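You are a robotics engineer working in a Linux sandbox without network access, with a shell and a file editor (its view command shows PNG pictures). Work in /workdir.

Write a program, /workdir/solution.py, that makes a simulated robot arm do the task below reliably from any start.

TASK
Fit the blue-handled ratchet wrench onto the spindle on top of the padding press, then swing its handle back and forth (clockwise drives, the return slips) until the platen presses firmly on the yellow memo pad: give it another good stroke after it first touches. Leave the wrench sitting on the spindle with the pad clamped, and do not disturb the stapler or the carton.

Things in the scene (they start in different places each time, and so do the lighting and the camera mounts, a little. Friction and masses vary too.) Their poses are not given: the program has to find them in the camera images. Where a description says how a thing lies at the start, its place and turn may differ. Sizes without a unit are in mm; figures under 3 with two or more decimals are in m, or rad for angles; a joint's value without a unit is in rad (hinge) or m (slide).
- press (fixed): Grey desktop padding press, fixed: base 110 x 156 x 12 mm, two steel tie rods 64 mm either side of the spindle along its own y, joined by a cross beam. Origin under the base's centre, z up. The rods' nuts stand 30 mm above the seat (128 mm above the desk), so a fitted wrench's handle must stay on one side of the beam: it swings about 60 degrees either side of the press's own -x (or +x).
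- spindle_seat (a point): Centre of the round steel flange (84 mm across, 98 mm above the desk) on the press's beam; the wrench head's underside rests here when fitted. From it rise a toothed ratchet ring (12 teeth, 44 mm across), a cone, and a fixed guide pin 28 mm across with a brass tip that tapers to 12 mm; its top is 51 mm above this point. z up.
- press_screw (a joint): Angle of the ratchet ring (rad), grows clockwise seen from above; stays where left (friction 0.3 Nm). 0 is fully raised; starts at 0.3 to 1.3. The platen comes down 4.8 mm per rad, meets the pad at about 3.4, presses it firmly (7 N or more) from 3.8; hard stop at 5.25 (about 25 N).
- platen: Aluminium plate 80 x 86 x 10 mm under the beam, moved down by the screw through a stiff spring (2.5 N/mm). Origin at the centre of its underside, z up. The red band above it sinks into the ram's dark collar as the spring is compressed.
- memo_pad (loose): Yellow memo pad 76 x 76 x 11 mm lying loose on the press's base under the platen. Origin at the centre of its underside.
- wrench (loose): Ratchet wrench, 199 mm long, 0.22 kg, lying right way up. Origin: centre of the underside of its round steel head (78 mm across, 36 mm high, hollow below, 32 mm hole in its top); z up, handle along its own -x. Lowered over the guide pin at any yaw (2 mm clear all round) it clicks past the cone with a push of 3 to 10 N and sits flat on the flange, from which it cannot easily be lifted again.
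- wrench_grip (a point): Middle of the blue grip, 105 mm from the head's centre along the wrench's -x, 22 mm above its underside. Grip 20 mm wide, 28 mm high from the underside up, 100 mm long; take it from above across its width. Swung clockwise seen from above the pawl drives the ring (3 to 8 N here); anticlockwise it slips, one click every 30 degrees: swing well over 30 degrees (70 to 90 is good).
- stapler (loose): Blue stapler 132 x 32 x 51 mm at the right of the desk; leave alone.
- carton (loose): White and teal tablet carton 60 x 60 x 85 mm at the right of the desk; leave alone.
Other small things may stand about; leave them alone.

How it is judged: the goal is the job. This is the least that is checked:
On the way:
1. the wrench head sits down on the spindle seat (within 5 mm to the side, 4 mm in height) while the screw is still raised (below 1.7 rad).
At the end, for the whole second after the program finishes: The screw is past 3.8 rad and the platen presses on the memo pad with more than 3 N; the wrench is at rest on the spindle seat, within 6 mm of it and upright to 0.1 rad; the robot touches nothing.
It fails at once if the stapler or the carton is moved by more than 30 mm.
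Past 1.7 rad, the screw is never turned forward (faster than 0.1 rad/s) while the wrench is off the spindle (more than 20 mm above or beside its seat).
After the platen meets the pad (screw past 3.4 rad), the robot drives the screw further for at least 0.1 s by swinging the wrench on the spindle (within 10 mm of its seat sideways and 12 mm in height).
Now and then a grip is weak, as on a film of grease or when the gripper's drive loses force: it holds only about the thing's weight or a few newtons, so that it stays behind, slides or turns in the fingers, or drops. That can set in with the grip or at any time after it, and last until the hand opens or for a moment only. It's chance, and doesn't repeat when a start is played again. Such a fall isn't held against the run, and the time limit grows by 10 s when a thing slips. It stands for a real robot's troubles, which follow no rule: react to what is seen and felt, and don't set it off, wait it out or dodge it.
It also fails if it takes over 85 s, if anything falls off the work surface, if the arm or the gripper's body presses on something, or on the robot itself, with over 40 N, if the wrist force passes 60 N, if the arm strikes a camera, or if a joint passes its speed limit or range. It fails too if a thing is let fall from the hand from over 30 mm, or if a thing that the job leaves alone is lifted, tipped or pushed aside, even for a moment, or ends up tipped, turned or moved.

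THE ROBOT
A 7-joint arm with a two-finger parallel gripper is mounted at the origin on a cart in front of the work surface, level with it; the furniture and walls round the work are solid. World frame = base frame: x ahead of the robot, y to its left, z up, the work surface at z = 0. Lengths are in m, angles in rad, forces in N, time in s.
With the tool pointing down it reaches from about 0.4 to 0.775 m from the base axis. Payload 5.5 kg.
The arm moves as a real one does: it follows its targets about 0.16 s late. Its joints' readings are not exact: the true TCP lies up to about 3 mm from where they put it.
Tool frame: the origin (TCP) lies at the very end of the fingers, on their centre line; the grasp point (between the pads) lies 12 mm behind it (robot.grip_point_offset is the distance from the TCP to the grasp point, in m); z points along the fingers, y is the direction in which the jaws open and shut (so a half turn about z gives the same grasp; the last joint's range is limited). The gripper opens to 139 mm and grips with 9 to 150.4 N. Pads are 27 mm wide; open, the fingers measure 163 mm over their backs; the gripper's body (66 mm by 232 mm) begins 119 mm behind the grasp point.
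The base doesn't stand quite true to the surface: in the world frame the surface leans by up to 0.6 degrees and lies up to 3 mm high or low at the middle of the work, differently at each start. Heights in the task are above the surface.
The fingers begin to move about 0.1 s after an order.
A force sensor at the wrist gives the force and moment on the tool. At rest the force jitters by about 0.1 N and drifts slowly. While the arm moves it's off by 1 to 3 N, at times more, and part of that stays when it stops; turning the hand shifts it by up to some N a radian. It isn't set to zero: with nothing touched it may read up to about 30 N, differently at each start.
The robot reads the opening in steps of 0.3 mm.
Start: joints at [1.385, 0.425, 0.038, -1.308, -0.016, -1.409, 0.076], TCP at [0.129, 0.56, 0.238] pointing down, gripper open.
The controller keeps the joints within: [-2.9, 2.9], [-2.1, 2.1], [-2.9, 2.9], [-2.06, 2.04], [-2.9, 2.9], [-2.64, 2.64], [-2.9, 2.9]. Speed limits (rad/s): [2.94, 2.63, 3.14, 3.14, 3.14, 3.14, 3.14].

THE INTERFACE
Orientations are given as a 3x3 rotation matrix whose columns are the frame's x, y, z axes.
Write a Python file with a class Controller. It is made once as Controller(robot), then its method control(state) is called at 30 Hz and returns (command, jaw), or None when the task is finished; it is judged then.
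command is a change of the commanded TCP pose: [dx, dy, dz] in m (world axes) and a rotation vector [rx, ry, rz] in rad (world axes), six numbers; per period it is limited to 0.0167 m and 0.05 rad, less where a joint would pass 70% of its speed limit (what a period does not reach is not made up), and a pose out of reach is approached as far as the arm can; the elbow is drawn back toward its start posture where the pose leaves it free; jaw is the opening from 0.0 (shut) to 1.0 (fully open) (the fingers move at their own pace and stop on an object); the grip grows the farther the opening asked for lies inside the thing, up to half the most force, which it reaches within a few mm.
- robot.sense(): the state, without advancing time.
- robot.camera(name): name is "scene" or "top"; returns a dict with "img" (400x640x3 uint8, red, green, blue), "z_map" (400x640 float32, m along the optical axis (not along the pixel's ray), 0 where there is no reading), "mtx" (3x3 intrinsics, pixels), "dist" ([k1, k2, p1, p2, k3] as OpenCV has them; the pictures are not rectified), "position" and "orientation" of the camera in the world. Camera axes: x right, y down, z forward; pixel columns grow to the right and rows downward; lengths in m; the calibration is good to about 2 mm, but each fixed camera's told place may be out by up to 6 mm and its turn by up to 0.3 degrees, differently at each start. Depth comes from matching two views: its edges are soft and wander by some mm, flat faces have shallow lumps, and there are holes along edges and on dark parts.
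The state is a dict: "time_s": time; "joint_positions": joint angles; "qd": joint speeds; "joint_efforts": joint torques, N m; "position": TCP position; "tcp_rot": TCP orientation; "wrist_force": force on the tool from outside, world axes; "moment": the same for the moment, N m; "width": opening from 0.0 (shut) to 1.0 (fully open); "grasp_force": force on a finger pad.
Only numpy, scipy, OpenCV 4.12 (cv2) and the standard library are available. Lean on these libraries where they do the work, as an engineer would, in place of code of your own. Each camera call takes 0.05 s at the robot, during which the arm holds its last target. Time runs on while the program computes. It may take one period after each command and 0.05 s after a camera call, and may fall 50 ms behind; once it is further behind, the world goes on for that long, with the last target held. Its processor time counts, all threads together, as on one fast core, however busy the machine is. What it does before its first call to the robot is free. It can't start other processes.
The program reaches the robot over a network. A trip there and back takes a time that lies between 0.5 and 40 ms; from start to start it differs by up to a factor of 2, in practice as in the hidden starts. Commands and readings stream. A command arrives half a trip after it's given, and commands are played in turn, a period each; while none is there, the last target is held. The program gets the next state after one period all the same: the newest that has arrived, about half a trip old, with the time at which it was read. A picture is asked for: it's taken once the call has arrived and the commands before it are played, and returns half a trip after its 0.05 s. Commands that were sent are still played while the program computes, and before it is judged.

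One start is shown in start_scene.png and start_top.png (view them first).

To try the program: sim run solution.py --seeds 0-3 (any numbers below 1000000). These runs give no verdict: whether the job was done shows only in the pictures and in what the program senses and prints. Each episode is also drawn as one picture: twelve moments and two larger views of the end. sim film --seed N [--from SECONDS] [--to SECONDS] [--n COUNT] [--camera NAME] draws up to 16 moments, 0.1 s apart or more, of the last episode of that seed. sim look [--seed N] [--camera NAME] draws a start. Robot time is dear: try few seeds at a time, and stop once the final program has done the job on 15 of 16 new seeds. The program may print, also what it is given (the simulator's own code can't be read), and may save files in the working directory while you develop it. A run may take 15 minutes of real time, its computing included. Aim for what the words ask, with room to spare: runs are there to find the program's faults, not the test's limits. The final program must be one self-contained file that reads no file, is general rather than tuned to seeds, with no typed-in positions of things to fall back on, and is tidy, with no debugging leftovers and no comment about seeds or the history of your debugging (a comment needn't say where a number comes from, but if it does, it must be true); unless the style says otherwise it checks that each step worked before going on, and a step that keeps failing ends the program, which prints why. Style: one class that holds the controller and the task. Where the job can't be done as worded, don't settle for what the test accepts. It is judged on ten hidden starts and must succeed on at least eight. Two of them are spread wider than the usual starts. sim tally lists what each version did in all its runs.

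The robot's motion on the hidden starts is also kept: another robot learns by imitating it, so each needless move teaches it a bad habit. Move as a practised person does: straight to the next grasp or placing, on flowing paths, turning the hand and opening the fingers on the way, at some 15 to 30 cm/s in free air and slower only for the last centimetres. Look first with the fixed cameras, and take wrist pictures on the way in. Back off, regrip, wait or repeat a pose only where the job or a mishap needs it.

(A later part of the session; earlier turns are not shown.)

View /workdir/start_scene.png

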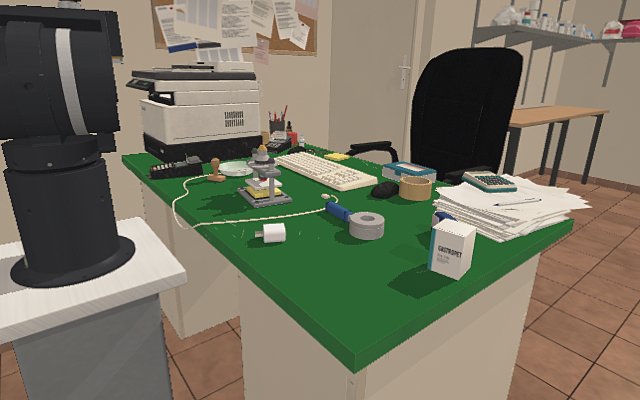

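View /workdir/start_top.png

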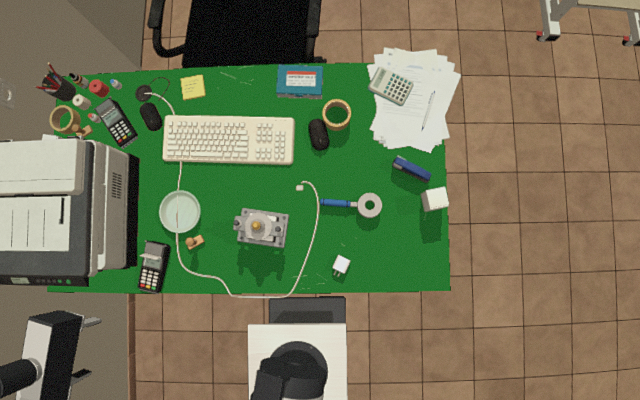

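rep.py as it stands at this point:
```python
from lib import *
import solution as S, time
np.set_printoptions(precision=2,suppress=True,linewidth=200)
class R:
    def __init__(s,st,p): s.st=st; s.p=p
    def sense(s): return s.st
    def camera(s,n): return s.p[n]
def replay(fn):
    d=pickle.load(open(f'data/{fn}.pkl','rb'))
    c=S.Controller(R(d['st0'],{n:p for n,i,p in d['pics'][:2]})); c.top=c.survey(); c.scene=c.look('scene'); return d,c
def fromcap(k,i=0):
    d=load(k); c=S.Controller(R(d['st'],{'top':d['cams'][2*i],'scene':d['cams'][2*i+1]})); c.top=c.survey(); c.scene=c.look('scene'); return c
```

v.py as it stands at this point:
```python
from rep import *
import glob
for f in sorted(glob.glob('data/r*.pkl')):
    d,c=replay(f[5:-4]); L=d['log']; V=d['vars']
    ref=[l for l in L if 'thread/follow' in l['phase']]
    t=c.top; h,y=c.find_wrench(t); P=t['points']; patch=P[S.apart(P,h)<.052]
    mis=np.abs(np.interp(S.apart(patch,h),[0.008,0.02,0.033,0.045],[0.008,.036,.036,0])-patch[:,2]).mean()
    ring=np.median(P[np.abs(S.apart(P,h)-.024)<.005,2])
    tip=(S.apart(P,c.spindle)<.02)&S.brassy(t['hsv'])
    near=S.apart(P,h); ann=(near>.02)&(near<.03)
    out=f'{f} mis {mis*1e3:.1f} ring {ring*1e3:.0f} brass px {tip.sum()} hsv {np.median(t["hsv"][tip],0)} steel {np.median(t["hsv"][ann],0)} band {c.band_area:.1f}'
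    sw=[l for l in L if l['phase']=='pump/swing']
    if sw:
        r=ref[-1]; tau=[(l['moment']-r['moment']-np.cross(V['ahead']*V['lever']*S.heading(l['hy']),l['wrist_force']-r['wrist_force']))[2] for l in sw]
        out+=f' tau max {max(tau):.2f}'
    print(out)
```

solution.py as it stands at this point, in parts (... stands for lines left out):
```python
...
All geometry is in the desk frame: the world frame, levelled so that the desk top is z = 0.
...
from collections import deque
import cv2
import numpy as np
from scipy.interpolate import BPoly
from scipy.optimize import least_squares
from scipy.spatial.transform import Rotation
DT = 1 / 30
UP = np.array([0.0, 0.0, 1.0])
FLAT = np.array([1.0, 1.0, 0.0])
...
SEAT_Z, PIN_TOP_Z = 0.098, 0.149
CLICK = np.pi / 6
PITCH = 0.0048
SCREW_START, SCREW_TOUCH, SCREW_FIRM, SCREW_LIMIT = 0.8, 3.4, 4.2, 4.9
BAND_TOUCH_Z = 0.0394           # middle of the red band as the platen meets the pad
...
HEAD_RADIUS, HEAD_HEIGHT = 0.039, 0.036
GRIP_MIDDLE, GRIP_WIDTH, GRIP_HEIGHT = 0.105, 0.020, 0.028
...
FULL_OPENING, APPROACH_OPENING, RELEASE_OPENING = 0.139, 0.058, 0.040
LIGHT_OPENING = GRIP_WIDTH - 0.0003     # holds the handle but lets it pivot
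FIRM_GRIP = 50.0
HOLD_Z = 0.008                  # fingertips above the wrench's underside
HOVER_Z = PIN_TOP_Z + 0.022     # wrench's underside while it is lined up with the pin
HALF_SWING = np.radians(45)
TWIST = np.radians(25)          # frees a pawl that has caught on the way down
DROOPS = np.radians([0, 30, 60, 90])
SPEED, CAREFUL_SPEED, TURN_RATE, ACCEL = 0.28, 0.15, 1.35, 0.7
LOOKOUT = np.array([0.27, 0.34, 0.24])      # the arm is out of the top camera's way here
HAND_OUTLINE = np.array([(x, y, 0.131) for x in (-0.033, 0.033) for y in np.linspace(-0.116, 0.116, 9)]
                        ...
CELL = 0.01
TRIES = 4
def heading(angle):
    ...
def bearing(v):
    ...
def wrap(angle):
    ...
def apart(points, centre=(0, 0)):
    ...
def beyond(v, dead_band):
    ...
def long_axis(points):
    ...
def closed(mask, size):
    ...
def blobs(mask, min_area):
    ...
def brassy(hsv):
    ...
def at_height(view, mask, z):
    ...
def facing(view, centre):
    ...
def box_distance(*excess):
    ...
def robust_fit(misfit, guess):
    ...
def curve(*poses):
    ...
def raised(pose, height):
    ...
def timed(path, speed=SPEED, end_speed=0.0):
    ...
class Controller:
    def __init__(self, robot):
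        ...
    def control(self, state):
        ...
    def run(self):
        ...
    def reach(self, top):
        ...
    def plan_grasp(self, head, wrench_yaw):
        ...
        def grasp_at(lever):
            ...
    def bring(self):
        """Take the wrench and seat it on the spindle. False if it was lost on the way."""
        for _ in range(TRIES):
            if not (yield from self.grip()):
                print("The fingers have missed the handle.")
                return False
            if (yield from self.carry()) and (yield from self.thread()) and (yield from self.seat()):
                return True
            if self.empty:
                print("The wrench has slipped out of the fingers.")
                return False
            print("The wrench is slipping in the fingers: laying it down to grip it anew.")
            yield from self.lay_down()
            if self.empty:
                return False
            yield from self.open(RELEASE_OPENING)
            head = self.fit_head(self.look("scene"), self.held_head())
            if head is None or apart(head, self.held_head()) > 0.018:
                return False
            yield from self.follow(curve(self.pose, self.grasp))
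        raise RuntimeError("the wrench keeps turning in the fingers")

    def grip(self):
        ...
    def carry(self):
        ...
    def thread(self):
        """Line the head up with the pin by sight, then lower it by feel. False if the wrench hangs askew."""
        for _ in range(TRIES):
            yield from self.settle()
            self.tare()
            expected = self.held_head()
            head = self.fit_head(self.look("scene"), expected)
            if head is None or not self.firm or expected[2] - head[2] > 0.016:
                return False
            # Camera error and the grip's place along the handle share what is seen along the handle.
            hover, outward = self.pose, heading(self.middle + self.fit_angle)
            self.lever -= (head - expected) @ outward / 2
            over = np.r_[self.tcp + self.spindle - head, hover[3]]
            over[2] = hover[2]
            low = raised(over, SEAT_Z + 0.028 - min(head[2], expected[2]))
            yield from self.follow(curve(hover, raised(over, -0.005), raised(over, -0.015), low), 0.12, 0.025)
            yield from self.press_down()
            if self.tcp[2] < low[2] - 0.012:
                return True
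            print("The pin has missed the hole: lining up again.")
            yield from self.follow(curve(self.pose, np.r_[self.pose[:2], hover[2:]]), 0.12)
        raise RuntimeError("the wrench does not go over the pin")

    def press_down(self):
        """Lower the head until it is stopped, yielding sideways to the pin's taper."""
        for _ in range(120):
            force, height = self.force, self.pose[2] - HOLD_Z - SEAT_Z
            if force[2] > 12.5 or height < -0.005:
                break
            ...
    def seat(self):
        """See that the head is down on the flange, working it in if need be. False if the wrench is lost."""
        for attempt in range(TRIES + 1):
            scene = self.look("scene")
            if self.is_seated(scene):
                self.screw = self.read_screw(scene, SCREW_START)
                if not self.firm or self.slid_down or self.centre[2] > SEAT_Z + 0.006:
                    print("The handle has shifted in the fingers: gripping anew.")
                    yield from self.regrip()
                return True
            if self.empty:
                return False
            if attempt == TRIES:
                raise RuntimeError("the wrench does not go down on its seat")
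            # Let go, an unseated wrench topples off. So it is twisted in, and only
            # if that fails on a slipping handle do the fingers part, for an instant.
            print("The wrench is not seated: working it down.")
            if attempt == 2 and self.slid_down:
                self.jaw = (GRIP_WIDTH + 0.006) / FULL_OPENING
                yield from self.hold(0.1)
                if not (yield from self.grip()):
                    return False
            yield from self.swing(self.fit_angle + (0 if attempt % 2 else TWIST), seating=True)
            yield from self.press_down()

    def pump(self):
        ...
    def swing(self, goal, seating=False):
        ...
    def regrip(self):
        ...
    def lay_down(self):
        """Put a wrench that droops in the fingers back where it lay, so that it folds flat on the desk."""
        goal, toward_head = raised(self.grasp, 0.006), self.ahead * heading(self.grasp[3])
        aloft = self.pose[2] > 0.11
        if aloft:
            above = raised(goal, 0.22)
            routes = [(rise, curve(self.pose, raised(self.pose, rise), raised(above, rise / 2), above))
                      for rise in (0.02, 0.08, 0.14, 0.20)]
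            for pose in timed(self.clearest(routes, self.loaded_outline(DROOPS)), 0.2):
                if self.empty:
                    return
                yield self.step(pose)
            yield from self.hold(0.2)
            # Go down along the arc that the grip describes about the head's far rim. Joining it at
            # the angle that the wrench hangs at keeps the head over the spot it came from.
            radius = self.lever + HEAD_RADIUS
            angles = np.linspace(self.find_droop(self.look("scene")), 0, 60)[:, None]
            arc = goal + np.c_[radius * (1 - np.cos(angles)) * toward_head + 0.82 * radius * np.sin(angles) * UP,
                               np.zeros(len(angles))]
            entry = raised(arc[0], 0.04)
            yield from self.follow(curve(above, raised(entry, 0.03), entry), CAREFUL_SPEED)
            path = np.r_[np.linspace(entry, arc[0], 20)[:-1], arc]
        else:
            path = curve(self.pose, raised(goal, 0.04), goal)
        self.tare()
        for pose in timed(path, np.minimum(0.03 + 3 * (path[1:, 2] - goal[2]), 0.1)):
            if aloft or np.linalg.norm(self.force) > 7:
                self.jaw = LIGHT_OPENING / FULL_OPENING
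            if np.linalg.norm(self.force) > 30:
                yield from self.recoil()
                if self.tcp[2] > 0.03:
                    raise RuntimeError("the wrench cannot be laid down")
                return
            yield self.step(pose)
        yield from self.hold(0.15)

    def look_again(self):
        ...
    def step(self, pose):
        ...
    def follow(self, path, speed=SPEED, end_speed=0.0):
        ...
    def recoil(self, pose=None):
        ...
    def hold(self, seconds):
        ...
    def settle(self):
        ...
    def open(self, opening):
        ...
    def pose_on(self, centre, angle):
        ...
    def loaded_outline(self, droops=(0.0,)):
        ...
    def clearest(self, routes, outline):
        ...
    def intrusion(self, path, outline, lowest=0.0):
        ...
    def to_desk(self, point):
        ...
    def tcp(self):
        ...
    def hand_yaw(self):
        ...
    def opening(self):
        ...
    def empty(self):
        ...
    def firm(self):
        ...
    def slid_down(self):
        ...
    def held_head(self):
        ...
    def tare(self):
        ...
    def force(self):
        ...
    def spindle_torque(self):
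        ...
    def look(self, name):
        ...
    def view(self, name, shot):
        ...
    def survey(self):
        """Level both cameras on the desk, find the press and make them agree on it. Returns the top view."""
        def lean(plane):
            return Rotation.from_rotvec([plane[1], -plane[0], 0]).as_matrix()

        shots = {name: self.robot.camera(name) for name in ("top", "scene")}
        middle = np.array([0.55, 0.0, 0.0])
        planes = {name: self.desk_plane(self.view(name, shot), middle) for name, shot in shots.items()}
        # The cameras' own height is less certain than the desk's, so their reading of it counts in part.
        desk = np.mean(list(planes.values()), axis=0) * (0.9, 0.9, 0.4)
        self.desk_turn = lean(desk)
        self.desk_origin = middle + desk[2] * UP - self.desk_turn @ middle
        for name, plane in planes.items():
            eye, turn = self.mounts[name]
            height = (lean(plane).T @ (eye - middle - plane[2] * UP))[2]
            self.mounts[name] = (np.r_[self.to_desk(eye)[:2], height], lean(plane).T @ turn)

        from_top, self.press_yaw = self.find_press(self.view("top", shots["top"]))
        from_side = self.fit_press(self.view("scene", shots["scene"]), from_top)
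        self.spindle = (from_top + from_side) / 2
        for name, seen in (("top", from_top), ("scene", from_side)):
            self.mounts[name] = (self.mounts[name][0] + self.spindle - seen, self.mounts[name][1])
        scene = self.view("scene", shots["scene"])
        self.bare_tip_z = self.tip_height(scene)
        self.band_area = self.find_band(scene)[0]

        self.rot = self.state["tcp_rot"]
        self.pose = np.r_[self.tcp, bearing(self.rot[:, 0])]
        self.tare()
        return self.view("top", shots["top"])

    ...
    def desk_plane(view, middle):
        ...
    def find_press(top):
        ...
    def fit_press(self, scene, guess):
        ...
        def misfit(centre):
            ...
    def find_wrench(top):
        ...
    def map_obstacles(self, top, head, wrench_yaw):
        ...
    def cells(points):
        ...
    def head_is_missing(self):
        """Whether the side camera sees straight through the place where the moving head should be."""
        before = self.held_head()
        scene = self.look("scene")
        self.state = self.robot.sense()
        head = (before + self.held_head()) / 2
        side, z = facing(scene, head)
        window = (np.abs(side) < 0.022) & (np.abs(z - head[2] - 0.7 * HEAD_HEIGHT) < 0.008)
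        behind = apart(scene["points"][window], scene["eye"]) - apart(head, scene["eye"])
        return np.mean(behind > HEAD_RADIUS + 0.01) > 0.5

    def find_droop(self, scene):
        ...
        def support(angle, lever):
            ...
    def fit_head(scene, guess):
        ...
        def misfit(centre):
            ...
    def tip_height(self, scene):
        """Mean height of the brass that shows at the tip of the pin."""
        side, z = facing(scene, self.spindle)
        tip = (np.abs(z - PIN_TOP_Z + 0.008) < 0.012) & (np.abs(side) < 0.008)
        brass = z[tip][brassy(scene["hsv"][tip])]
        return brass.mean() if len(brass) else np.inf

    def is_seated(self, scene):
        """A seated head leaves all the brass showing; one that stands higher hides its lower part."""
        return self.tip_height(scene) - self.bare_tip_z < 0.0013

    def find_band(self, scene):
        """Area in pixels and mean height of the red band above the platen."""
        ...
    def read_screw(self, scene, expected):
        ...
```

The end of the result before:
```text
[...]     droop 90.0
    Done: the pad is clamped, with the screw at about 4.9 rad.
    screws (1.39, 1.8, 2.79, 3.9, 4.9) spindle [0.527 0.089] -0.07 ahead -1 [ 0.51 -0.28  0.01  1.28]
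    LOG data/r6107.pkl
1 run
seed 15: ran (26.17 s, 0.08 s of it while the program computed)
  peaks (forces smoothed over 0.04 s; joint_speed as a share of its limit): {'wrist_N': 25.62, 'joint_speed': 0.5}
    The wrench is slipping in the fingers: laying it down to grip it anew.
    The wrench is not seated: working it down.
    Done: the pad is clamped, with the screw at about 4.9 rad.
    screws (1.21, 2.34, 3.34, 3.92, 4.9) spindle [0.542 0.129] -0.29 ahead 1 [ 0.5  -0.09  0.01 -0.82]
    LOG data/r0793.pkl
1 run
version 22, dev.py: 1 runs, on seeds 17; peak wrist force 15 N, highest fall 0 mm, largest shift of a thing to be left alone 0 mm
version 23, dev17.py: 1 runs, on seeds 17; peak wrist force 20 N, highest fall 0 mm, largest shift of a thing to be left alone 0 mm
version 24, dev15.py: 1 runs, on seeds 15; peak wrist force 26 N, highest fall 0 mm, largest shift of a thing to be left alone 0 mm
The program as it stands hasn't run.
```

```bash
cd /workdir; python3 - <<'E'
s=open('solution.py').read()
def rp(a,b):
    global s
    assert s.count(a)==1,a
    s=s.replace(a,b)
rp('''            scene = self.look("scene")
            if self.is_seated(scene):''','''            scene = self.look("scene")
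            if self.empty or not self.is_over_pin(scene):
                return False
            if self.is_seated(scene):''')
rp('''            if self.empty:
                return False
            if attempt == TRIES:''','''            if attempt == TRIES:''')
rp('''    def is_seated(self, scene):''','''    def is_over_pin(self, scene):
        """Whether the head's wall stands round the spindle."""
        points = scene["points"]
        wall = np.abs(apart(points, self.spindle) - HEAD_RADIUS) < 0.01
        return np.sum(wall & (np.abs(points[..., 2] - SEAT_Z - 0.025) < 0.011)) > 20

    def is_seated(self, scene):''')
rp("        return self.tip_height(scene) - self.bare_tip_z < 0.0013","        return self.is_over_pin(scene) and self.tip_height(scene) - self.bare_tip_z < 0.0013")
rp("aloft = self.pose[2] > 0.11","aloft = self.pose[2] > 0.11 or apart(self.pose, goal) > 0.12")
rp("False if the wrench is lost.","False if it is off the pin.")
open('solution.py','w').write(s)
E
cat > v.py <<'E'
from rep import *
import glob
for f in sorted(glob.glob('data/r*.pkl')):
    d,c=replay(f[5:-4]); L=d['log']; o=[]
    for n,i,p in d['pics'][1:]:
        if n!='scene': continue
        v=c.view(n,p); P=v['points']; ph=L[i-1]['phase'] if i else 'start'
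        if i and not any(k in ph for k in('press_down','swing')) and i<len(L)-1: continue
        o.append('%d/%.1f'%(np.sum((abs(S.apart(P,c.spindle)-.039)<.01)&(abs(P[...,2]-.123)<.011)),(c.tip_height(v)-c.bare_tip_z)*1e3))
    print(f,*o)
E
python3 v.py; awk 'length>120' solution.py; sed -n 1,520p solution.py
```

```text
data/r0537.pkl 10/0.0 316/0.0 327/0.0 317/0.0 323/0.0 332/0.0 319/0.0 326/0.0
data/r0793.pkl 9/0.0 158/4.4 206/0.0 193/0.0 179/0.0 200/0.0 188/0.0 208/0.0
data/r1070.pkl 1/0.0 442/0.1 439/0.1 431/0.1 464/-0.0 457/0.1 464/0.0
data/r1456.pkl 7/0.0 379/3.3 456/0.0 423/0.0 440/0.0 420/0.0 431/0.0 407/0.0
data/r2029.pkl 7/0.0 381/0.0 375/0.0 381/0.0 383/0.0 367/0.0 386/0.0
data/r2137.pkl 9/0.0 500/0.0 489/0.0 465/0.0 483/0.0 494/0.0 497/0.0
data/r2161.pkl 7/0.0 180/3.0 178/3.0 192/0.0 195/0.0 201/0.0 192/0.0 197/0.0 173/0.0
data/r3163.pkl 0/0.0 348/0.0 328/-0.3 336/-0.3 322/-0.2 357/-0.3 356/-0.3
data/r3412.pkl 4/0.0
data/r3817.pkl 4/0.0 184/4.7 187/0.0 198/0.0 179/0.0 174/0.0 175/0.0 185/0.0 177/0.0
data/r4426.pkl 10/0.0 240/0.0 241/0.0 242/0.0 228/0.0 225/0.0 220/0.0 238/0.0
data/r5960.pkl 7/0.0 178/0.0 159/-0.3 182/-0.3 170/0.0 178/0.0 179/0.0
data/r6107.pkl 5/0.0 218/0.0 206/0.2 221/0.2 220/0.2 210/0.2 217/0.2
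data/r9967.pkl 8/0.0 210/-0.3 192/0.0 205/0.0 216/0.0 205/0.0 209/0.0
                    ring = np.interp(apart(patch, head), [0.008, 0.02, 0.033, 0.045], [0.008, HEAD_HEIGHT, HEAD_HEIGHT, 0])
"""Fit the ratchet wrench on the padding press and pump it until the memo pad is clamped.

All geometry is in the desk frame: the world frame, levelled so that the desk top is z = 0.
A pose is (x, y, z, yaw) of the TCP with the fingers pointing down. The task is written as
generators that yield one command per control period.
"""
from collections import deque

import cv2
import numpy as np
from scipy.interpolate import BPoly
from scipy.optimize import least_squares
from scipy.spatial.transform import Rotation

DT = 1 / 30
UP = np.array([0.0, 0.0, 1.0])
FLAT = np.array([1.0, 1.0, 0.0])

# The press. Screw angles are in rad.
SEAT_Z, PIN_TOP_Z = 0.098, 0.149
CLICK = np.pi / 6
PITCH = 0.0048
SCREW_START, SCREW_TOUCH, SCREW_FIRM, SCREW_LIMIT = 0.8, 3.4, 4.2, 4.9
BAND_TOUCH_Z = 0.0394           # middle of the red band as the platen meets the pad

# The wrench.
HEAD_RADIUS, HEAD_HEIGHT = 0.039, 0.036
GRIP_MIDDLE, GRIP_WIDTH, GRIP_HEIGHT = 0.105, 0.020, 0.028

# The hand and its motion.
FULL_OPENING, APPROACH_OPENING, RELEASE_OPENING = 0.139, 0.058, 0.040
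LIGHT_OPENING = GRIP_WIDTH - 0.0003     # holds the handle but lets it pivot
FIRM_GRIP = 50.0
HOLD_Z = 0.008                  # fingertips above the wrench's underside
HOVER_Z = PIN_TOP_Z + 0.022     # wrench's underside while it is lined up with the pin
HALF_SWING = np.radians(45)
TWIST = np.radians(25)          # frees a pawl that has caught on the way down
DROOPS = np.radians([0, 30, 60, 90])
SPEED, CAREFUL_SPEED, TURN_RATE, ACCEL = 0.28, 0.15, 1.35, 0.7
LOOKOUT = np.array([0.27, 0.34, 0.24])      # the arm is out of the top camera's way here
HAND_OUTLINE = np.array([(x, y, 0.131) for x in (-0.033, 0.033) for y in np.linspace(-0.116, 0.116, 9)]
                        + [(0, y, 0) for y in (-0.035, 0, 0.035)])
CELL = 0.01
TRIES = 4


def heading(angle):
    return np.array([np.cos(angle), np.sin(angle), 0.0])


def bearing(v):
    return np.arctan2(v[1], v[0])


def wrap(angle):
    return (angle + np.pi) % (2 * np.pi) - np.pi


def apart(points, centre=(0, 0)):
    """Horizontal distance."""
    return np.hypot(points[..., 0] - centre[0], points[..., 1] - centre[1])


def beyond(v, dead_band):
    """The part of a vector that exceeds a dead band."""
    return v * max(0.0, 1 - dead_band / (np.linalg.norm(v) + 1e-9))


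def long_axis(points):
    """Direction and length of an evenly filled, elongated patch."""
    spread, axes = np.linalg.eigh(np.cov(points[:, :2].T))
    return bearing(axes[:, 1]), np.sqrt(12 * spread[1])


def closed(mask, size):
    return cv2.morphologyEx(mask.astype(np.uint8), cv2.MORPH_CLOSE, np.ones((size, size))) > 0


def blobs(mask, min_area):
    count, labels, stats, _ = cv2.connectedComponentsWithStats(mask.astype(np.uint8))
    return [labels == i for i in range(1, count) if stats[i, cv2.CC_STAT_AREA] >= min_area]


def brassy(hsv):
    return (hsv[..., 0] > 8) & (hsv[..., 0] < 32) & (hsv[..., 1] > 90)


def at_height(view, mask, z):
    """Where the rays of the chosen pixels cross a height."""
    rays = view["rays"][mask]
    return view["eye"] + rays * ((z - view["eye"][2]) / rays[:, 2:])


def facing(view, centre):
    """Each ray's offset and height in the upright plane through centre that faces the camera."""
    sight = (centre - view["eye"]) * FLAT
    forward = sight / np.linalg.norm(sight)
    depth = np.linalg.norm(sight) / (view["rays"] @ forward.astype(np.float32))
    side = depth * (view["rays"] @ np.cross(forward, UP).astype(np.float32))
    return side, view["eye"][2] + depth * view["rays"][..., 2]


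def box_distance(*excess):
    """Signed distance to a box, from how far a point lies outside each pair of faces."""
    excess = np.array(excess)
    return np.linalg.norm(np.maximum(excess, 0), axis=0) + np.minimum(excess.max(0), 0)


def robust_fit(misfit, guess):
    rough = least_squares(misfit, guess, loss="soft_l1", f_scale=0.004, x_scale=0.01, ftol=1e-3)
    return least_squares(misfit, rough.x, loss="cauchy", f_scale=0.002, x_scale=0.01, ftol=1e-4).x


def curve(*poses):
    """Bezier curve with the given control poses."""
    return BPoly(np.array(poses, float)[:, None], [0, 1])(np.linspace(0, 1, 120))


def raised(pose, height):
    return pose + (0, 0, height, 0)


def timed(path, speed=SPEED, end_speed=0.0):
    """Poses one period apart along a path, within the limits of speed and acceleration."""
    steps = np.diff(path, axis=0)
    travel, turn = np.linalg.norm(steps[:, :3], axis=1), np.abs(steps[:, 3])
    length = np.hypot(travel, turn * 0.15) + 1e-9
    cap = length / np.maximum.reduce([travel / speed, turn / TURN_RATE, length / 0.4])
    v = np.r_[0, np.minimum(cap[1:], cap[:-1]), end_speed]
    s = np.r_[0, np.cumsum(length)]
    v = np.sqrt((v ** 2 + 2 * ACCEL * np.abs(s[:, None] - s)).min(1))
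    t = np.r_[0, np.cumsum(2 * length / (v[1:] + v[:-1]))]
    ticks = np.linspace(0, t[-1], int(t[-1] / DT) + 2)[1:]
    return np.stack([np.interp(ticks, t, column) for column in path.T], axis=1)


class Controller:
    def __init__(self, robot):
        self.robot = robot
        self.state = robot.sense()
        self.jaw = 1.0
        self.rays, self.mounts = {}, {}
        self.task = self.run()

    def control(self, state):
        self.state = state
        try:
            return next(self.task), self.jaw
        except StopIteration:
            return None
        except RuntimeError as why:
            print(f"Stopped: {why}.")
            return None

    # ------------------------------------------------------------------ the task

    def run(self):
        top = self.survey()
        for _ in range(TRIES):
            yield from self.reach(top)
            if (yield from self.bring()):
                break
            top = yield from self.look_again()
        else:
            raise RuntimeError("the wrench keeps slipping out of the hand")
        yield from self.pump()
        yield from self.open(RELEASE_OPENING)
        yield from self.follow(curve(self.pose, raised(self.pose, 0.07)))
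        yield from self.hold(0.15)
        if not self.is_seated(self.look("scene")):
            raise RuntimeError("the wrench has come up off its seat")
        print(f"Done: the pad is clamped, with the screw at about {self.screw:.1f} rad.")

    def reach(self, top):
        """Find the wrench and put the open fingers either side of its grip."""
        head, wrench_yaw = self.find_wrench(top)
        self.map_obstacles(top, head, wrench_yaw)
        self.plan_grasp(head, wrench_yaw)
        start, goal = self.pose, self.grasp
        routes = []
        for inward in (0.0, 0.06, 0.12):
            for rise in (0.12, 0.18, 0.24, 0.30):
                via = (2 * start + goal) / 3
                via[:3] = (max(apart(via), 0.5) - inward) * heading(bearing(via)) + start[2] * UP
                routes.append((inward + rise, curve(start, via, raised(goal, rise), raised(goal, 0.7 * rise),
                                                    raised(goal, 0.05), goal)))
        path = self.clearest(routes, HAND_OUTLINE)
        self.jaw = APPROACH_OPENING / FULL_OPENING
        for pose in timed(path, np.minimum(0.07 + 3 * (path[1:, 2] - goal[2]), SPEED)):
            if self.tcp[2] > 0.09:
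                self.tare()
            elif self.force[2] > 15:
                yield from self.recoil()
                yield from self.follow(curve(self.pose, raised(self.pose, 0.06)))
                raise RuntimeError("something is in the hand's way at the wrench")
            yield self.step(pose)
        if apart(self.tcp, goal) > 0.004 or abs(self.hand_yaw - goal[3]) > 0.03:
            yield from self.settle()

    def plan_grasp(self, head, wrench_yaw):
        """Choose where to hold the grip, on which side of the beam to swing, and the hand's half turn."""
        def grasp_at(lever):
            return np.r_[head - lever * heading(wrench_yaw) + HOLD_Z * UP, wrench_yaw]

        self.lever = min((0.095, 0.085, 0.105, 0.115, 0.075, 0.125),
                         key=lambda lever: self.intrusion(grasp_at(lever)[None], HAND_OUTLINE)[0])
        self.grasp = grasp_at(self.lever)
        neutral = bearing(self.grasp) + 0.1         # hand yaw with the last joint in mid range
        options = []
        for ahead, middle in ((-1, self.press_yaw), (1, self.press_yaw + np.pi)):
            radii = [apart(self.spindle + self.lever * heading(middle + a)) for a in (-HALF_SWING, 0, HALF_SWING)]
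            yaw = neutral + wrap(wrench_yaw + (ahead < 0) * np.pi - neutral)
            stretch = max(0, 0.41 - min(radii), max(radii) - 0.74)
            twist = max(0, abs(yaw - neutral) - 2.7)
            turning = abs(yaw - self.press_yaw) + abs(yaw - self.pose[3]) / 2
            options.append((100 * stretch + 5 * twist + turning, ahead, middle, yaw))
        _, self.ahead, self.middle, self.grasp[3] = min(options)

        # The handle's angle from mid swing at the fit; it must not hide the head from the side camera.
        camera = bearing(self.mounts["scene"][0] - self.spindle)
        angles = [a for a in np.radians(np.arange(-45, 16)) if abs(wrap(self.middle + a - camera)) > 0.92]
        self.fit_angle = min(angles or [-HALF_SWING], key=lambda a: abs(self.press_yaw + a - self.grasp[3]))

    def bring(self):
        """Take the wrench and seat it on the spindle. False if it was lost on the way."""
        for _ in range(TRIES):
            if not (yield from self.grip()):
                print("The fingers have missed the handle.")
                return False
            if (yield from self.carry()) and (yield from self.thread()) and (yield from self.seat()):
                return True
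            if self.empty:
                print("The wrench has slipped out of the fingers.")
                return False
            print("The wrench is slipping in the fingers: laying it down to grip it anew.")
            yield from self.lay_down()
            if self.empty:
                return False
            yield from self.open(RELEASE_OPENING)
            head = self.fit_head(self.look("scene"), self.held_head())
            if head is None or apart(head, self.held_head()) > 0.018:
                return False
            yield from self.follow(curve(self.pose, self.grasp))
        raise RuntimeError("the wrench keeps turning in the fingers")

    def grip(self):
        """Close on the handle, once more if the grip is feeble. False if it is not between the fingers."""
        for _ in range(TRIES):
            self.jaw = 0.0
            steady = 0
            for tick in range(24):
                # Easing up keeps the settling arm from pressing on the wrench once it is held.
                yield self.step(raised(self.pose, 0.0003 * (tick < 4)))
                steady = steady + 1 if self.firm else 0
                if steady == 3:
                    return True
            if abs(self.opening - GRIP_WIDTH) > 0.003:
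                return False
            print("The grip is weak: gripping anew.")
            yield from self.open(RELEASE_OPENING)
        raise RuntimeError("the gripper does not hold firmly")

    def carry(self):
        """Carry the wrench in an arc to just above the pin. False if it slips or bumps into something."""
        start = self.pose
        goal = self.pose_on(self.spindle + HOVER_Z * UP, self.fit_angle)
        routes = []
        for lift in (0.11, 0.17, 0.23):
            for over in (0.05, 0.08):
                via = (start + goal) / 2
                via[2] = goal[2] + over
                routes.append((lift + over, curve(start, raised(start, 0.06), raised(start, lift), via,
                                                  raised(goal, over), raised(goal, 0.7 * over), goal)))
        path = self.clearest(routes, self.loaded_outline())
        # Go gently past the tall things that the head would catch if it swung down.
        tight = self.intrusion(path, self.loaded_outline(DROOPS), lowest=0.06)[1:] > 0
        speed = np.minimum(0.09 + 2 * (path[1:, 2] - start[2]), np.where(tight, CAREFUL_SPEED, SPEED))
        recent, lifted, weak = deque(maxlen=8), False, 0
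        for pose in timed(path, speed):
            yield self.step(pose)
            weak = 0 if self.firm else weak + 1
            if self.empty or weak > 4:
                return False
            if lifted:
                # The sensor's zero wanders as the hand turns, so only a quick change means contact.
                recent.append(self.state["wrist_force"])
                bump = recent[-1] - recent[0]
                if np.linalg.norm(bump) > 9:
                    yield from self.recoil(np.r_[self.tcp + 0.015 * bump / np.linalg.norm(bump), self.hand_yaw])
                    return False
            elif self.tcp[2] > start[2] + 0.04:
                lifted = True
                if self.head_is_missing():
                    return False
        return True

    def thread(self):
        """Line the head up with the pin by sight, then lower it by feel. False if the wrench hangs askew."""
        for _ in range(TRIES):
            yield from self.settle()
            self.tare()
            expected = self.held_head()
            head = self.fit_head(self.look("scene"), expected)
            if head is None or not self.firm or expected[2] - head[2] > 0.016:
                return False
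            # Camera error and the grip's place along the handle share what is seen along the handle.
            hover, outward = self.pose, heading(self.middle + self.fit_angle)
            self.lever -= (head - expected) @ outward / 2
            over = np.r_[self.tcp + self.spindle - head, hover[3]]
            over[2] = hover[2]
            low = raised(over, SEAT_Z + 0.028 - min(head[2], expected[2]))
            yield from self.follow(curve(hover, raised(over, -0.005), raised(over, -0.015), low), 0.12, 0.025)
            yield from self.press_down()
            if self.tcp[2] < low[2] - 0.012:
                return True
            print("The pin has missed the hole: lining up again.")
            yield from self.follow(curve(self.pose, np.r_[self.pose[:2], hover[2:]]), 0.12)
        raise RuntimeError("the wrench does not go over the pin")

    def press_down(self):
        """Lower the head until it is stopped, yielding sideways to the pin's taper."""
        for _ in range(120):
            force, height = self.force, self.pose[2] - HOLD_Z - SEAT_Z
            if force[2] > 12.5 or height < -0.005:
                break
            speed = np.clip(0.008 + 3 * (height - 0.002), 0.008, 0.025) * np.clip(1.3 - force[2] / 10, 0.6, 1)
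            velocity = 0.002 * beyond(force * FLAT, 1.5) - speed * UP
            yield self.step(self.pose + np.r_[velocity * DT, 0])
        # The target runs ahead of the arm; take that lead back before it turns into force.
        yield self.step(np.r_[self.pose[:2], min(self.tcp[2], self.pose[2] + 0.004), self.pose[3]])
        self.angle = self.pose[3] - self.press_yaw
        self.centre = self.pose[:3] - self.lever * heading(self.middle + self.angle) - HOLD_Z * UP

    def seat(self):
        """See that the head is down on the flange, working it in if need be. False if it is off the pin."""
        for attempt in range(TRIES + 1):
            scene = self.look("scene")
            if self.empty or not self.is_over_pin(scene):
                return False
            if self.is_seated(scene):
                self.screw = self.read_screw(scene, SCREW_START)
                if not self.firm or self.slid_down or self.centre[2] > SEAT_Z + 0.006:
                    print("The handle has shifted in the fingers: gripping anew.")
                    yield from self.regrip()
                return True
            if attempt == TRIES:
                raise RuntimeError("the wrench does not go down on its seat")
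            # Let go, an unseated wrench topples off. So it is twisted in, and only
            # if that fails on a slipping handle do the fingers part, for an instant.
            print("The wrench is not seated: working it down.")
            if attempt == 2 and self.slid_down:
                self.jaw = (GRIP_WIDTH + 0.006) / FULL_OPENING
                yield from self.hold(0.1)
                if not (yield from self.grip()):
                    return False
            yield from self.swing(self.fit_angle + (0 if attempt % 2 else TWIST), seating=True)
            yield from self.press_down()

    def pump(self):
        """Ratchet the platen down until it touches, then give it one more stroke."""
        if self.angle < 0:
            yield from self.swing(HALF_SWING)
        gain = max(self.angle + HALF_SWING - CLICK, 0)
        goal, touched, idle = -HALF_SWING, False, 0
        for _ in range(12):
            free = yield from self.swing(goal)
            before = self.screw
            self.screw = self.read_screw(self.look("scene"), before + gain)
            if self.screw > SCREW_FIRM and (touched or not free):
                return
            idle = idle + 1 if self.screw - before < gain - 0.8 * CLICK else 0
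            if idle == 3:
                raise RuntimeError("the strokes do not turn the screw")
            if idle or not free or not self.firm:
                yield from self.regrip()
            # A stroke gains one click less than it swings. The one that meets the pad is kept short
            # where a long one would leave no room for a good last stroke before the hard stop.
            touched = self.screw > SCREW_TOUCH + 0.1
            gain = CLICK if not touched and self.screw > SCREW_TOUCH - 0.4 else 2 * CLICK
            yield from self.swing(min(self.angle + gain + CLICK, HALF_SWING))
            spared = max(0, self.screw + gain - SCREW_LIMIT)
            goal, gain = -HALF_SWING + spared, gain - spared
        raise RuntimeError("the platen does not clamp the pad")

    def swing(self, goal, seating=False):
        """Swing the handle about the spindle while pressing down a little. False if it meets a stop."""
        arc = np.array([self.pose_on(self.centre, a) for a in np.linspace(self.angle, goal, 40)])
        driving = goal < self.angle
        for yaw in timed(arc)[:, 3]:
            force = self.force
            if driving and self.spindle_torque() > 1.8 or apart(force) > 30:
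                self.angle = self.hand_yaw - self.press_yaw
                yield from self.recoil(self.pose_on(self.centre, self.angle))
                return False
            if seating and force[2] < 6 and self.centre[2] > SEAT_Z + 0.005:
                rise = -0.015
            else:
                rise = 0.0002 * (force[2] - (10 if seating else 3))
            give = 0.0015 * beyond(force * FLAT, 3.5) * DT
            # Side loads that reverse with the swing mean that the lever's length is off.
            outward = heading(self.middle + self.angle)
            longer = 1.5 * give @ (outward - 0.9 * heading(self.middle))
            self.lever += longer
            self.centre = self.centre + give - longer * outward + rise * DT * UP
            self.centre[2] = max(self.centre[2], SEAT_Z - 0.006)
            self.angle = yaw - self.press_yaw
            yield self.step(self.pose_on(self.centre, self.angle))
        return True

    def regrip(self):
        """Let the wrench settle on the spindle and take its handle anew."""
        yield from self.open(RELEASE_OPENING)
        self.centre[2] = SEAT_Z
        yield from self.follow(curve(self.pose, self.pose_on(self.centre, self.angle)))
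        if not (yield from self.grip()):
            raise RuntimeError("the handle is no longer between the fingers")
        self.centre[2] = self.pose[2] - HOLD_Z

    def lay_down(self):
        """Put a wrench that droops in the fingers back where it lay, so that it folds flat on the desk."""
        goal, toward_head = raised(self.grasp, 0.006), self.ahead * heading(self.grasp[3])
        aloft = self.pose[2] > 0.11 or apart(self.pose, goal) > 0.12
        if aloft:
            above = raised(goal, 0.22)
            routes = [(rise, curve(self.pose, raised(self.pose, rise), raised(above, rise / 2), above))
                      for rise in (0.02, 0.08, 0.14, 0.20)]
            for pose in timed(self.clearest(routes, self.loaded_outline(DROOPS)), 0.2):
                if self.empty:
                    return
                yield self.step(pose)
            yield from self.hold(0.2)
            # Go down along the arc that the grip describes about the head's far rim. Joining it at
            # the angle that the wrench hangs at keeps the head over the spot it came from.
            radius = self.lever + HEAD_RADIUS
            angles = np.linspace(self.find_droop(self.look("scene")), 0, 60)[:, None]
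            arc = goal + np.c_[radius * (1 - np.cos(angles)) * toward_head + 0.82 * radius * np.sin(angles) * UP,
                               np.zeros(len(angles))]
            entry = raised(arc[0], 0.04)
            yield from self.follow(curve(above, raised(entry, 0.03), entry), CAREFUL_SPEED)
            path = np.r_[np.linspace(entry, arc[0], 20)[:-1], arc]
        else:
            path = curve(self.pose, raised(goal, 0.04), goal)
        self.tare()
        for pose in timed(path, np.minimum(0.03 + 3 * (path[1:, 2] - goal[2]), 0.1)):
            if aloft or np.linalg.norm(self.force) > 7:
                self.jaw = LIGHT_OPENING / FULL_OPENING
            if np.linalg.norm(self.force) > 30:
                yield from self.recoil()
                if self.tcp[2] > 0.03:
                    raise RuntimeError("the wrench cannot be laid down")
                return
            yield self.step(pose)
        yield from self.hold(0.15)

    def look_again(self):
        """Take the arm out of the way and look at the desk from above."""
        yield from self.open(APPROACH_OPENING)
        start = self.pose
        goal = np.r_[LOOKOUT, np.clip(start[3], 0, np.pi / 2)]
        via = np.r_[0.5 * heading((bearing(start) + bearing(goal)) / 2) + 0.26 * UP, (start[3] + goal[3]) / 2]
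        clear = raised(start, max(0.24 - start[2], 0.03))
        yield from self.follow(curve(start, (start + clear) / 2, clear, clear, via, goal))
        yield from self.hold(0.15)
        return self.look("top")

    # ------------------------------------------------------------------ moving

    def step(self, pose):
        """The command that takes the target to a pose."""
        rot = self.desk_turn @ np.c_[heading(pose[3]), heading(pose[3] - np.pi / 2), -UP]
        turn = Rotation.from_matrix(rot @ self.rot.T).as_rotvec()
        turn -= beyond(turn, 0.049)
        shift = self.desk_turn @ (pose[:3] - self.pose[:3])
        self.pose, self.rot = np.array(pose), Rotation.from_rotvec(turn).as_matrix() @ self.rot
        return np.r_[shift, turn]

    def follow(self, path, speed=SPEED, end_speed=0.0):
        for pose in timed(path, speed, end_speed):
            yield self.step(pose)

    def recoil(self, pose=None):
        """Take the target back, as fast as it may move, to a pose or to where the arm is now."""
        start, goal = self.pose, np.r_[self.tcp, self.hand_yaw] if pose is None else pose
        count = int(max(np.linalg.norm(goal[:3] - start[:3]) / 0.016, abs(goal[3] - start[3]) / 0.045)) + 1
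        for pose in np.linspace(start, goal, count + 1)[1:]:
            yield self.step(pose)

    def hold(self, seconds):
        for _ in range(round(seconds / DT)):
            yield self.step(self.pose)

    def settle(self):
        """Let the arm arrive, and make up any part of the move that its limits have cut off."""
        goal = self.pose
        for _ in range(TRIES):
            yield from self.hold(0.27)
            if np.linalg.norm(self.tcp - goal[:3]) < 0.006 and abs(self.hand_yaw - goal[3]) < 0.03:
                return
            yield from self.hold(0.2)
            self.pose, self.rot = np.r_[self.tcp, self.hand_yaw], self.state["tcp_rot"]
            yield from self.follow(curve(self.pose, goal), 0.1)
        raise RuntimeError("the arm cannot reach the pose it needs")

    def open(self, opening):
        self.jaw = opening / FULL_OPENING
        for _ in range(45):
            yield self.step(self.pose)
            if self.opening > GRIP_WIDTH + 0.008:
                return
        raise RuntimeError("the gripper does not open")

    def pose_on(self, centre, angle):
        """The pose that holds the head at centre, with the handle at an angle from mid swing."""
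        return np.r_[centre + self.lever * heading(self.middle + angle) + HOLD_Z * UP, self.press_yaw + angle]

    def loaded_outline(self, droops=(0.0,)):
        """Points on the hand and on the wrench in it, with the head hanging down by each of some angles."""
        head = [(self.lever, 0, 0) + HEAD_RADIUS * heading(a) for a in np.arange(8) * np.pi / 4]
        x, y, _ = np.array(head + [(x, 0, 0) for x in (-0.06, -0.03, 0, 0.03)]).T
        wrench = [np.c_[self.ahead * x * np.cos(a), y, -HOLD_Z - x * np.sin(a)] for a in droops]
```

```bash
cd /workdir; python3 - <<'E'
s=open('solution.py').read()
def rp(a,b):
    global s
    assert s.count(a)==1,a
    s=s.replace(a,b)
rp("< 0.011)) > 20","< 0.011)) > 50")
rp('''                    ring = np.interp(apart(patch, head), [0.008, 0.02, 0.033, 0.045], [0.008, HEAD_HEIGHT, HEAD_HEIGHT, 0])
''','''                    ring = HEAD_HEIGHT * np.interp(apart(patch, head), [0.008, 0.02, 0.033, 0.045], [0.2, 1, 1, 0])
''')
rp('''class Controller:
''','''class Controller:
    """Finds the press and the wrench, fits the one to the other and works the ratchet.

    pose     the arm's present target
    spindle  foot of the press's axis as the cameras see it
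    centre   the head's underside on the spindle as the arm has felt it
    lever    distance from the fingers to the head's centre
    ahead    +1 if the head lies along the hand's x axis, -1 if against it
    middle   direction of the handle in mid swing; angle is the handle's turn from there
    screw    latest estimate of the screw's angle
    """

''')
rp("        middle = np.array([0.55, 0.0, 0.0])\n","        middle = np.array([0.55, 0.0, 0.0])     # of the arm's reach\n")
rp("CELL = 0.01\n","CELL = 0.01                     # of the obstacle map\n")
rp("PITCH = 0.0048\n","PITCH = 0.0048                  # platen travel per rad\n")
rp('"""Close on the handle, once more if the grip is feeble.','"""Close on the handle, and again if the grip is weak.')
open('solution.py','w').write(s)
E
awk 'length>120' solution.py; grep -n -i "seed\|dbg\|debug" solution.py; md5sum solution.py; sim run solution.py --seeds 100-107 | grep -v "printed"
```

```text
89a71981d091e6aecaf4323ea8dee572  solution.py
seed 100: ran (24.75 s, 0.1 s of it while the program computed)
  peaks (forces smoothed over 0.04 s; joint_speed as a share of its limit): {'wrist_N': 15.23, 'joint_speed': 0.5}
    Done: the pad is clamped, with the screw at about 4.9 rad.
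seed 101: ran (25.56 s, 0.1 s of it while the program computed)
  peaks (forces smoothed over 0.04 s; joint_speed as a share of its limit): {'wrist_N': 14.46, 'joint_speed': 0.5}
    Done: the pad is clamped, with the screw at about 4.8 rad.
seed 102: ran (24.45 s, 0.1 s of it while the program computed)
  peaks (forces smoothed over 0.04 s; joint_speed as a share of its limit): {'wrist_N': 13.2, 'joint_speed': 0.34}
    Done: the pad is clamped, with the screw at about 4.8 rad.
seed 103: ran (21.26 s, 0.11 s of it while the program computed)
  peaks (forces smoothed over 0.04 s; joint_speed as a share of its limit): {'wrist_N': 18.66, 'joint_speed': 0.37}
    Done: the pad is clamped, with the screw at about 4.9 rad.
seed 104: ran (20.02 s, 0.07 s of it while the program computed)
  peaks (forces smoothed over 0.04 s; joint_speed as a share of its limit): {'wrist_N': 18.37, 'joint_speed': 0.5}
    The wrench is not seated: working it down.
    Done: the pad is clamped, with the screw at about 4.6 rad.
seed 105: ran (24.55 s, 0.08 s of it while the program computed)
  peaks (forces smoothed over 0.04 s; joint_speed as a share of its limit): {'wrist_N': 15.76, 'joint_speed': 0.34}
    Done: the pad is clamped, with the screw at about 4.9 rad.
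seed 106: ran (23.15 s, 0.1 s of it while the program computed)
  peaks (forces smoothed over 0.04 s; joint_speed as a share of its limit): {'wrist_N': 21.62, 'joint_speed': 0.48}
    Done: the pad is clamped, with the screw at about 4.8 rad.
seed 107: ran (26.9 s, 0.1 s of it while the program computed)
  peaks (forces smoothed over 0.04 s; joint_speed as a share of its limit): {'wrist_N': 16.38, 'joint_speed': 0.33}
    The wrench is not seated: working it down.
    Done: the pad is clamped, with the screw at about 4.9 rad.
seed 100 drawn, picture: /workdir/pics/film_48_100.png
seed 101 drawn, picture: /workdir/pics/film_48_101.png
seed 102 drawn, picture: /workdir/pics/film_48_102.png
seed 103 drawn, picture: /workdir/pics/film_48_103.png
seed 104 drawn, picture: /workdir/pics/film_48_104.png
seed 105 drawn, picture: /workdir/pics/film_48_105.png
seed 106 drawn, picture: /workdir/pics/film_48_106.png
seed 107 drawn, picture: /workdir/pics/film_48_107.png
8 run
```

```bash
cd /workdir; sim run solution.py --seeds 108-115 | grep -v "printed\|drawn"; sim tally | tail -3; cat > mos.py <<'E'
import cv2,glob,numpy as np
T=[]
for s in range(100,116):
    im=cv2.imread(glob.glob(f'pics/film_*_{s}.png')[-1]); sc=im[675:,600:]
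    h=cv2.cvtColor(sc,cv2.COLOR_BGR2HSV); m=((h[...,0]>19)&(h[...,0]<30)&(h[...,1]>150)&(h[...,2]>70)).astype(np.uint8)
    m[:205]=0; m[:,:180]=0; m[:,480:]=0
    n,l,st,ce=cv2.connectedComponentsWithStats(cv2.morphologyEx(m,cv2.MORPH_CLOSE,np.ones((3,9))))
    i=1+np.argmax([st[k,4]*(st[k,2]>2*st[k,3]*.7) for k in range(1,n)]); u,v=ce[i].astype(int)
    t=cv2.resize(sc[v-85:v+27,u-56:u+56],None,fx=4,fy=4,interpolation=cv2.INTER_CUBIC); t=cv2.convertScaleAbs(t,alpha=1.4)
    cv2.putText(t,str(s),(5,20),0,.7,(0,255,255),2); T.append(t)
cv2.imwrite('a.png',np.vstack([np.hstack(T[k:k+4]) for k in range(0,16,4)]))
E
python3 mos.py
```

View /workdir/a.png

```text
seed 108: ran (24.4 s, 0.11 s of it while the program computed)
  peaks (forces smoothed over 0.04 s; joint_speed as a share of its limit): {'wrist_N': 19.08, 'joint_speed': 0.35}
    Done: the pad is clamped, with the screw at about 4.8 rad.
seed 109: ran (22.89 s, 0.11 s of it while the program computed)
  peaks (forces smoothed over 0.04 s; joint_speed as a share of its limit): {'wrist_N': 21.46, 'joint_speed': 0.46}
    Done: the pad is clamped, with the screw at about 4.8 rad.
seed 110: ran (22.62 s, 0.12 s of it while the program computed)
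  peaks (forces smoothed over 0.04 s; joint_speed as a share of its limit): {'wrist_N': 17.18, 'joint_speed': 0.33}
    Done: the pad is clamped, with the screw at about 4.9 rad.
seed 111: ran (23.32 s, 0.1 s of it while the program computed)
  peaks (forces smoothed over 0.04 s; joint_speed as a share of its limit): {'wrist_N': 22.59, 'joint_speed': 0.34}
    Done: the pad is clamped, with the screw at about 4.9 rad.
seed 112: ran (21.95 s, 0.08 s of it while the program computed)
  peaks (forces smoothed over 0.04 s; joint_speed as a share of its limit): {'wrist_N': 17.21, 'joint_speed': 0.34}
    Done: the pad is clamped, with the screw at about 4.8 rad.
seed 113: ran (26.86 s, 0.1 s of it while the program computed)
  peaks (forces smoothed over 0.04 s; joint_speed as a share of its limit): {'wrist_N': 15.62, 'joint_speed': 0.35}
    Done: the pad is clamped, with the screw at about 4.8 rad.
seed 114: ran (22.96 s, 0.11 s of it while the program computed)
  peaks (forces smoothed over 0.04 s; joint_speed as a share of its limit): {'wrist_N': 18.56, 'joint_speed': 0.51}
    Done: the pad is clamped, with the screw at about 4.9 rad.
seed 115: ran (25.75 s, 0.11 s of it while the program computed)
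  peaks (forces smoothed over 0.04 s; joint_speed as a share of its limit): {'wrist_N': 19.28, 'joint_speed': 0.35}
    Done: the pad is clamped, with the screw at about 4.9 rad.
8 run
version 23, dev17.py: 1 runs, on seeds 17; peak wrist force 20 N, highest fall 0 mm, largest shift of a thing to be left alone 0 mm
version 24, dev15.py: 1 runs, on seeds 15; peak wrist force 26 N, highest fall 0 mm, largest shift of a thing to be left alone 0 mm
version 25, solution.py as it stands: 16 runs, on seeds 100-115; peak wrist force 23 N, highest fall 0 mm, largest shift of a thing to be left alone 0 mm
```

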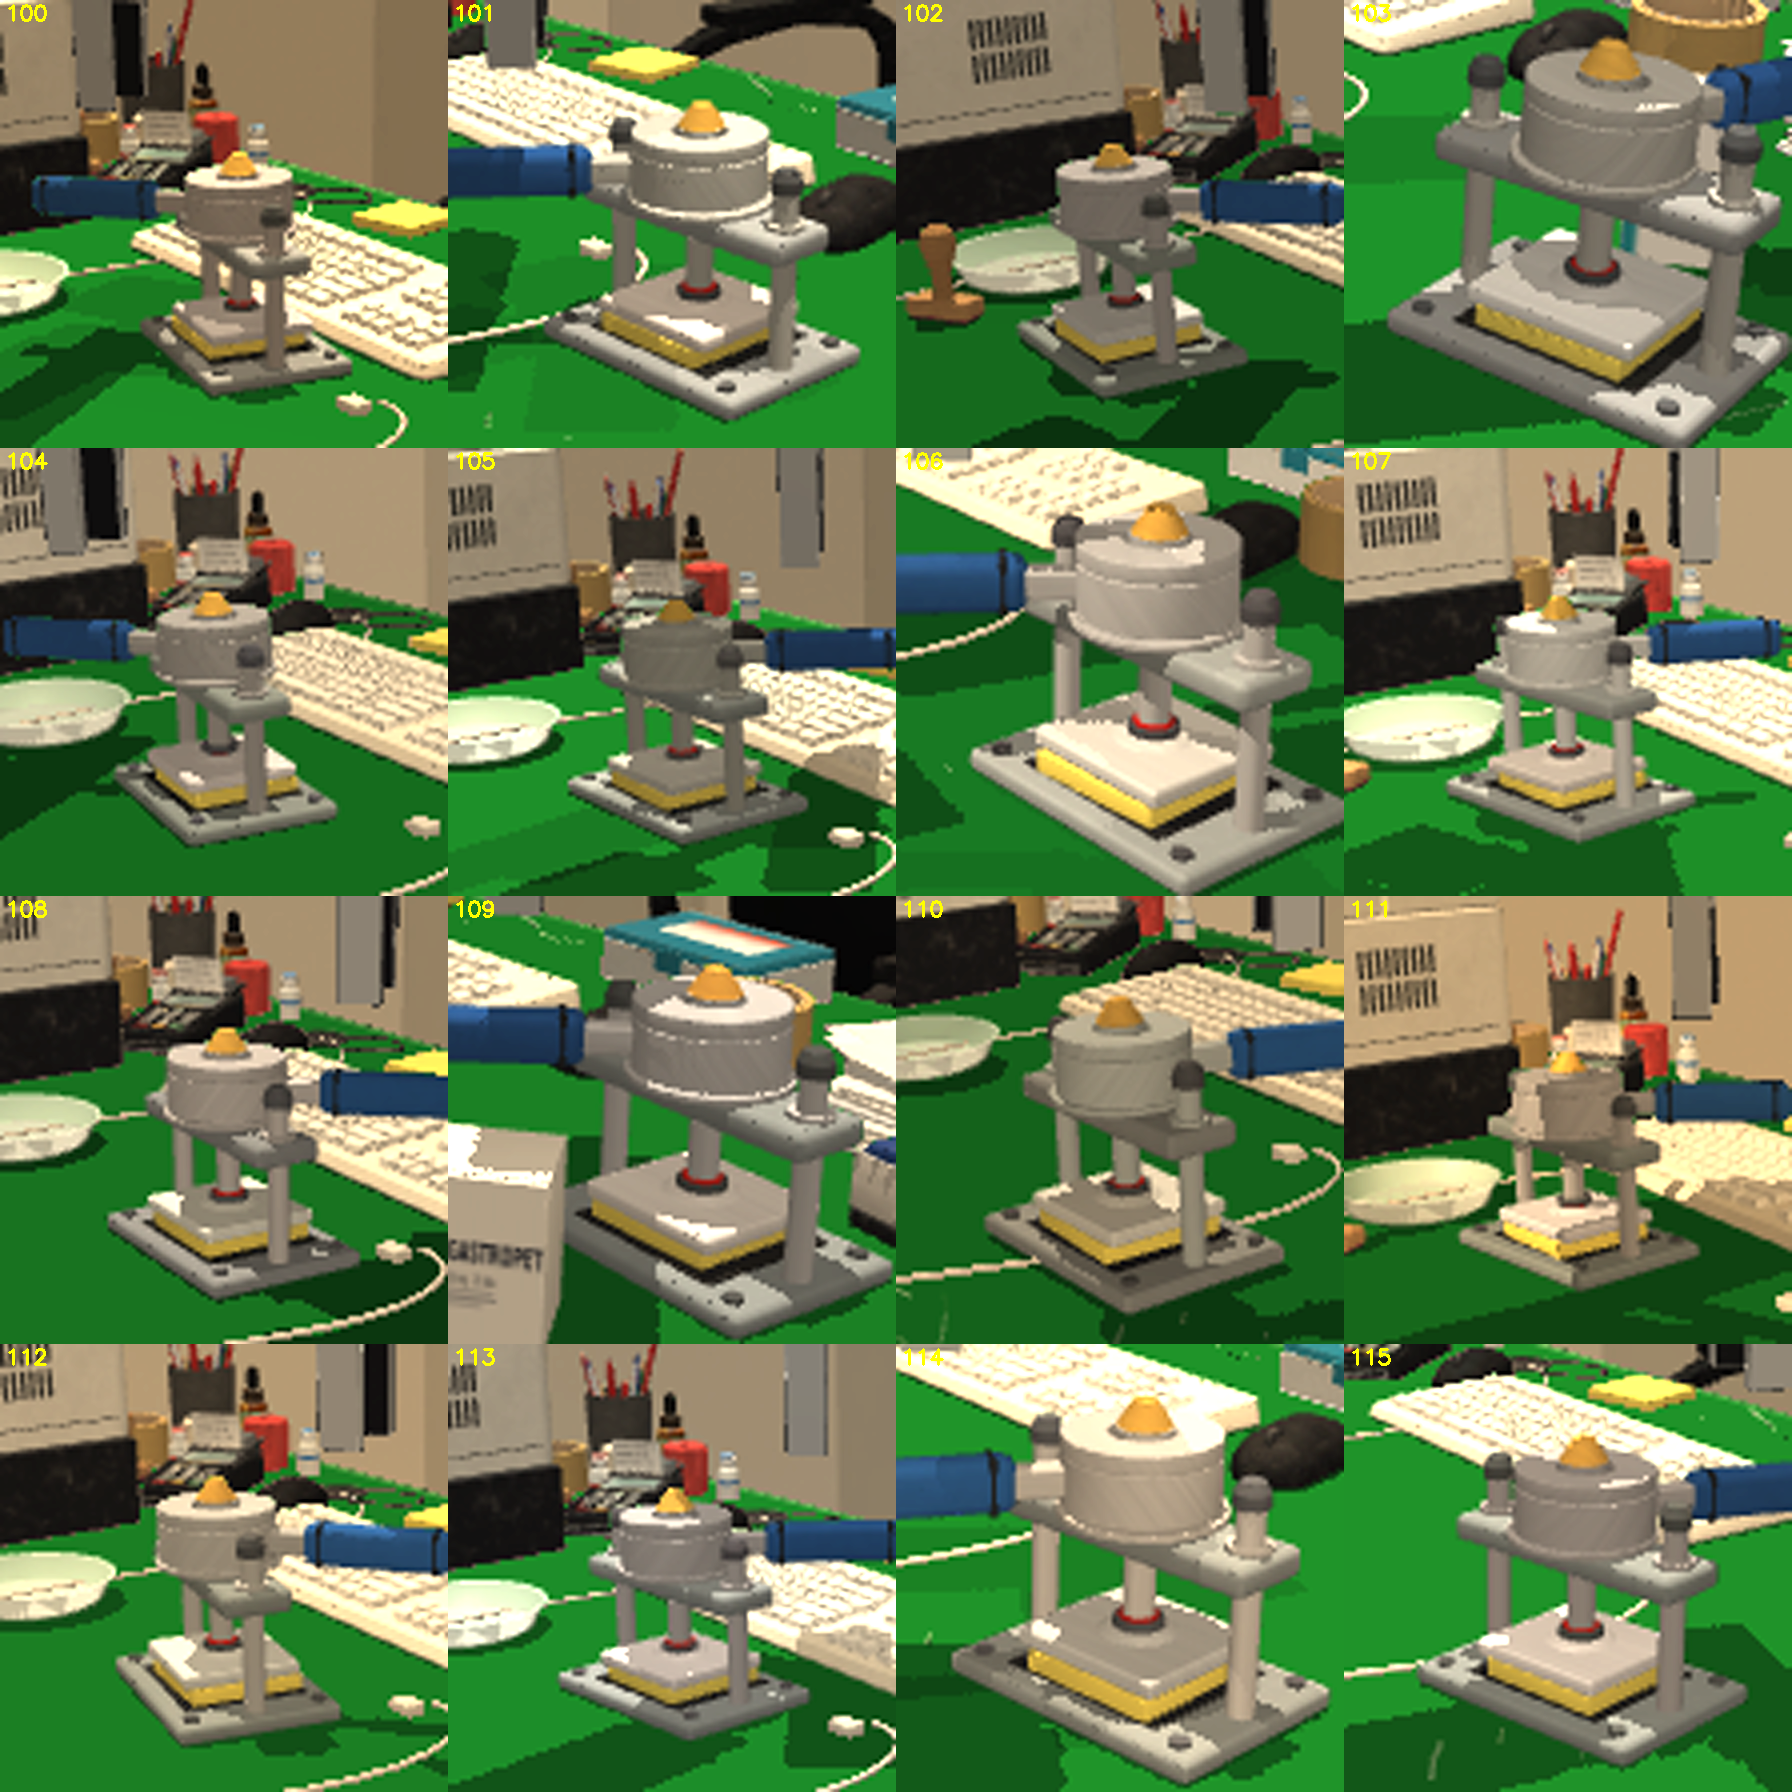

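```bash
cd /workdir; rm -rf data __pycache__ a.png b.png c.png an.py cap.py cf.py dev*.py droop.py ex.py lib.py mos.py off.py off2.py pl.py pv.py rep.py v.py weak.py; md5sum solution.py; ls
```

```text
89a71981d091e6aecaf4323ea8dee572  solution.py
pics
solution.py
start_scene.png
start_top.png
```

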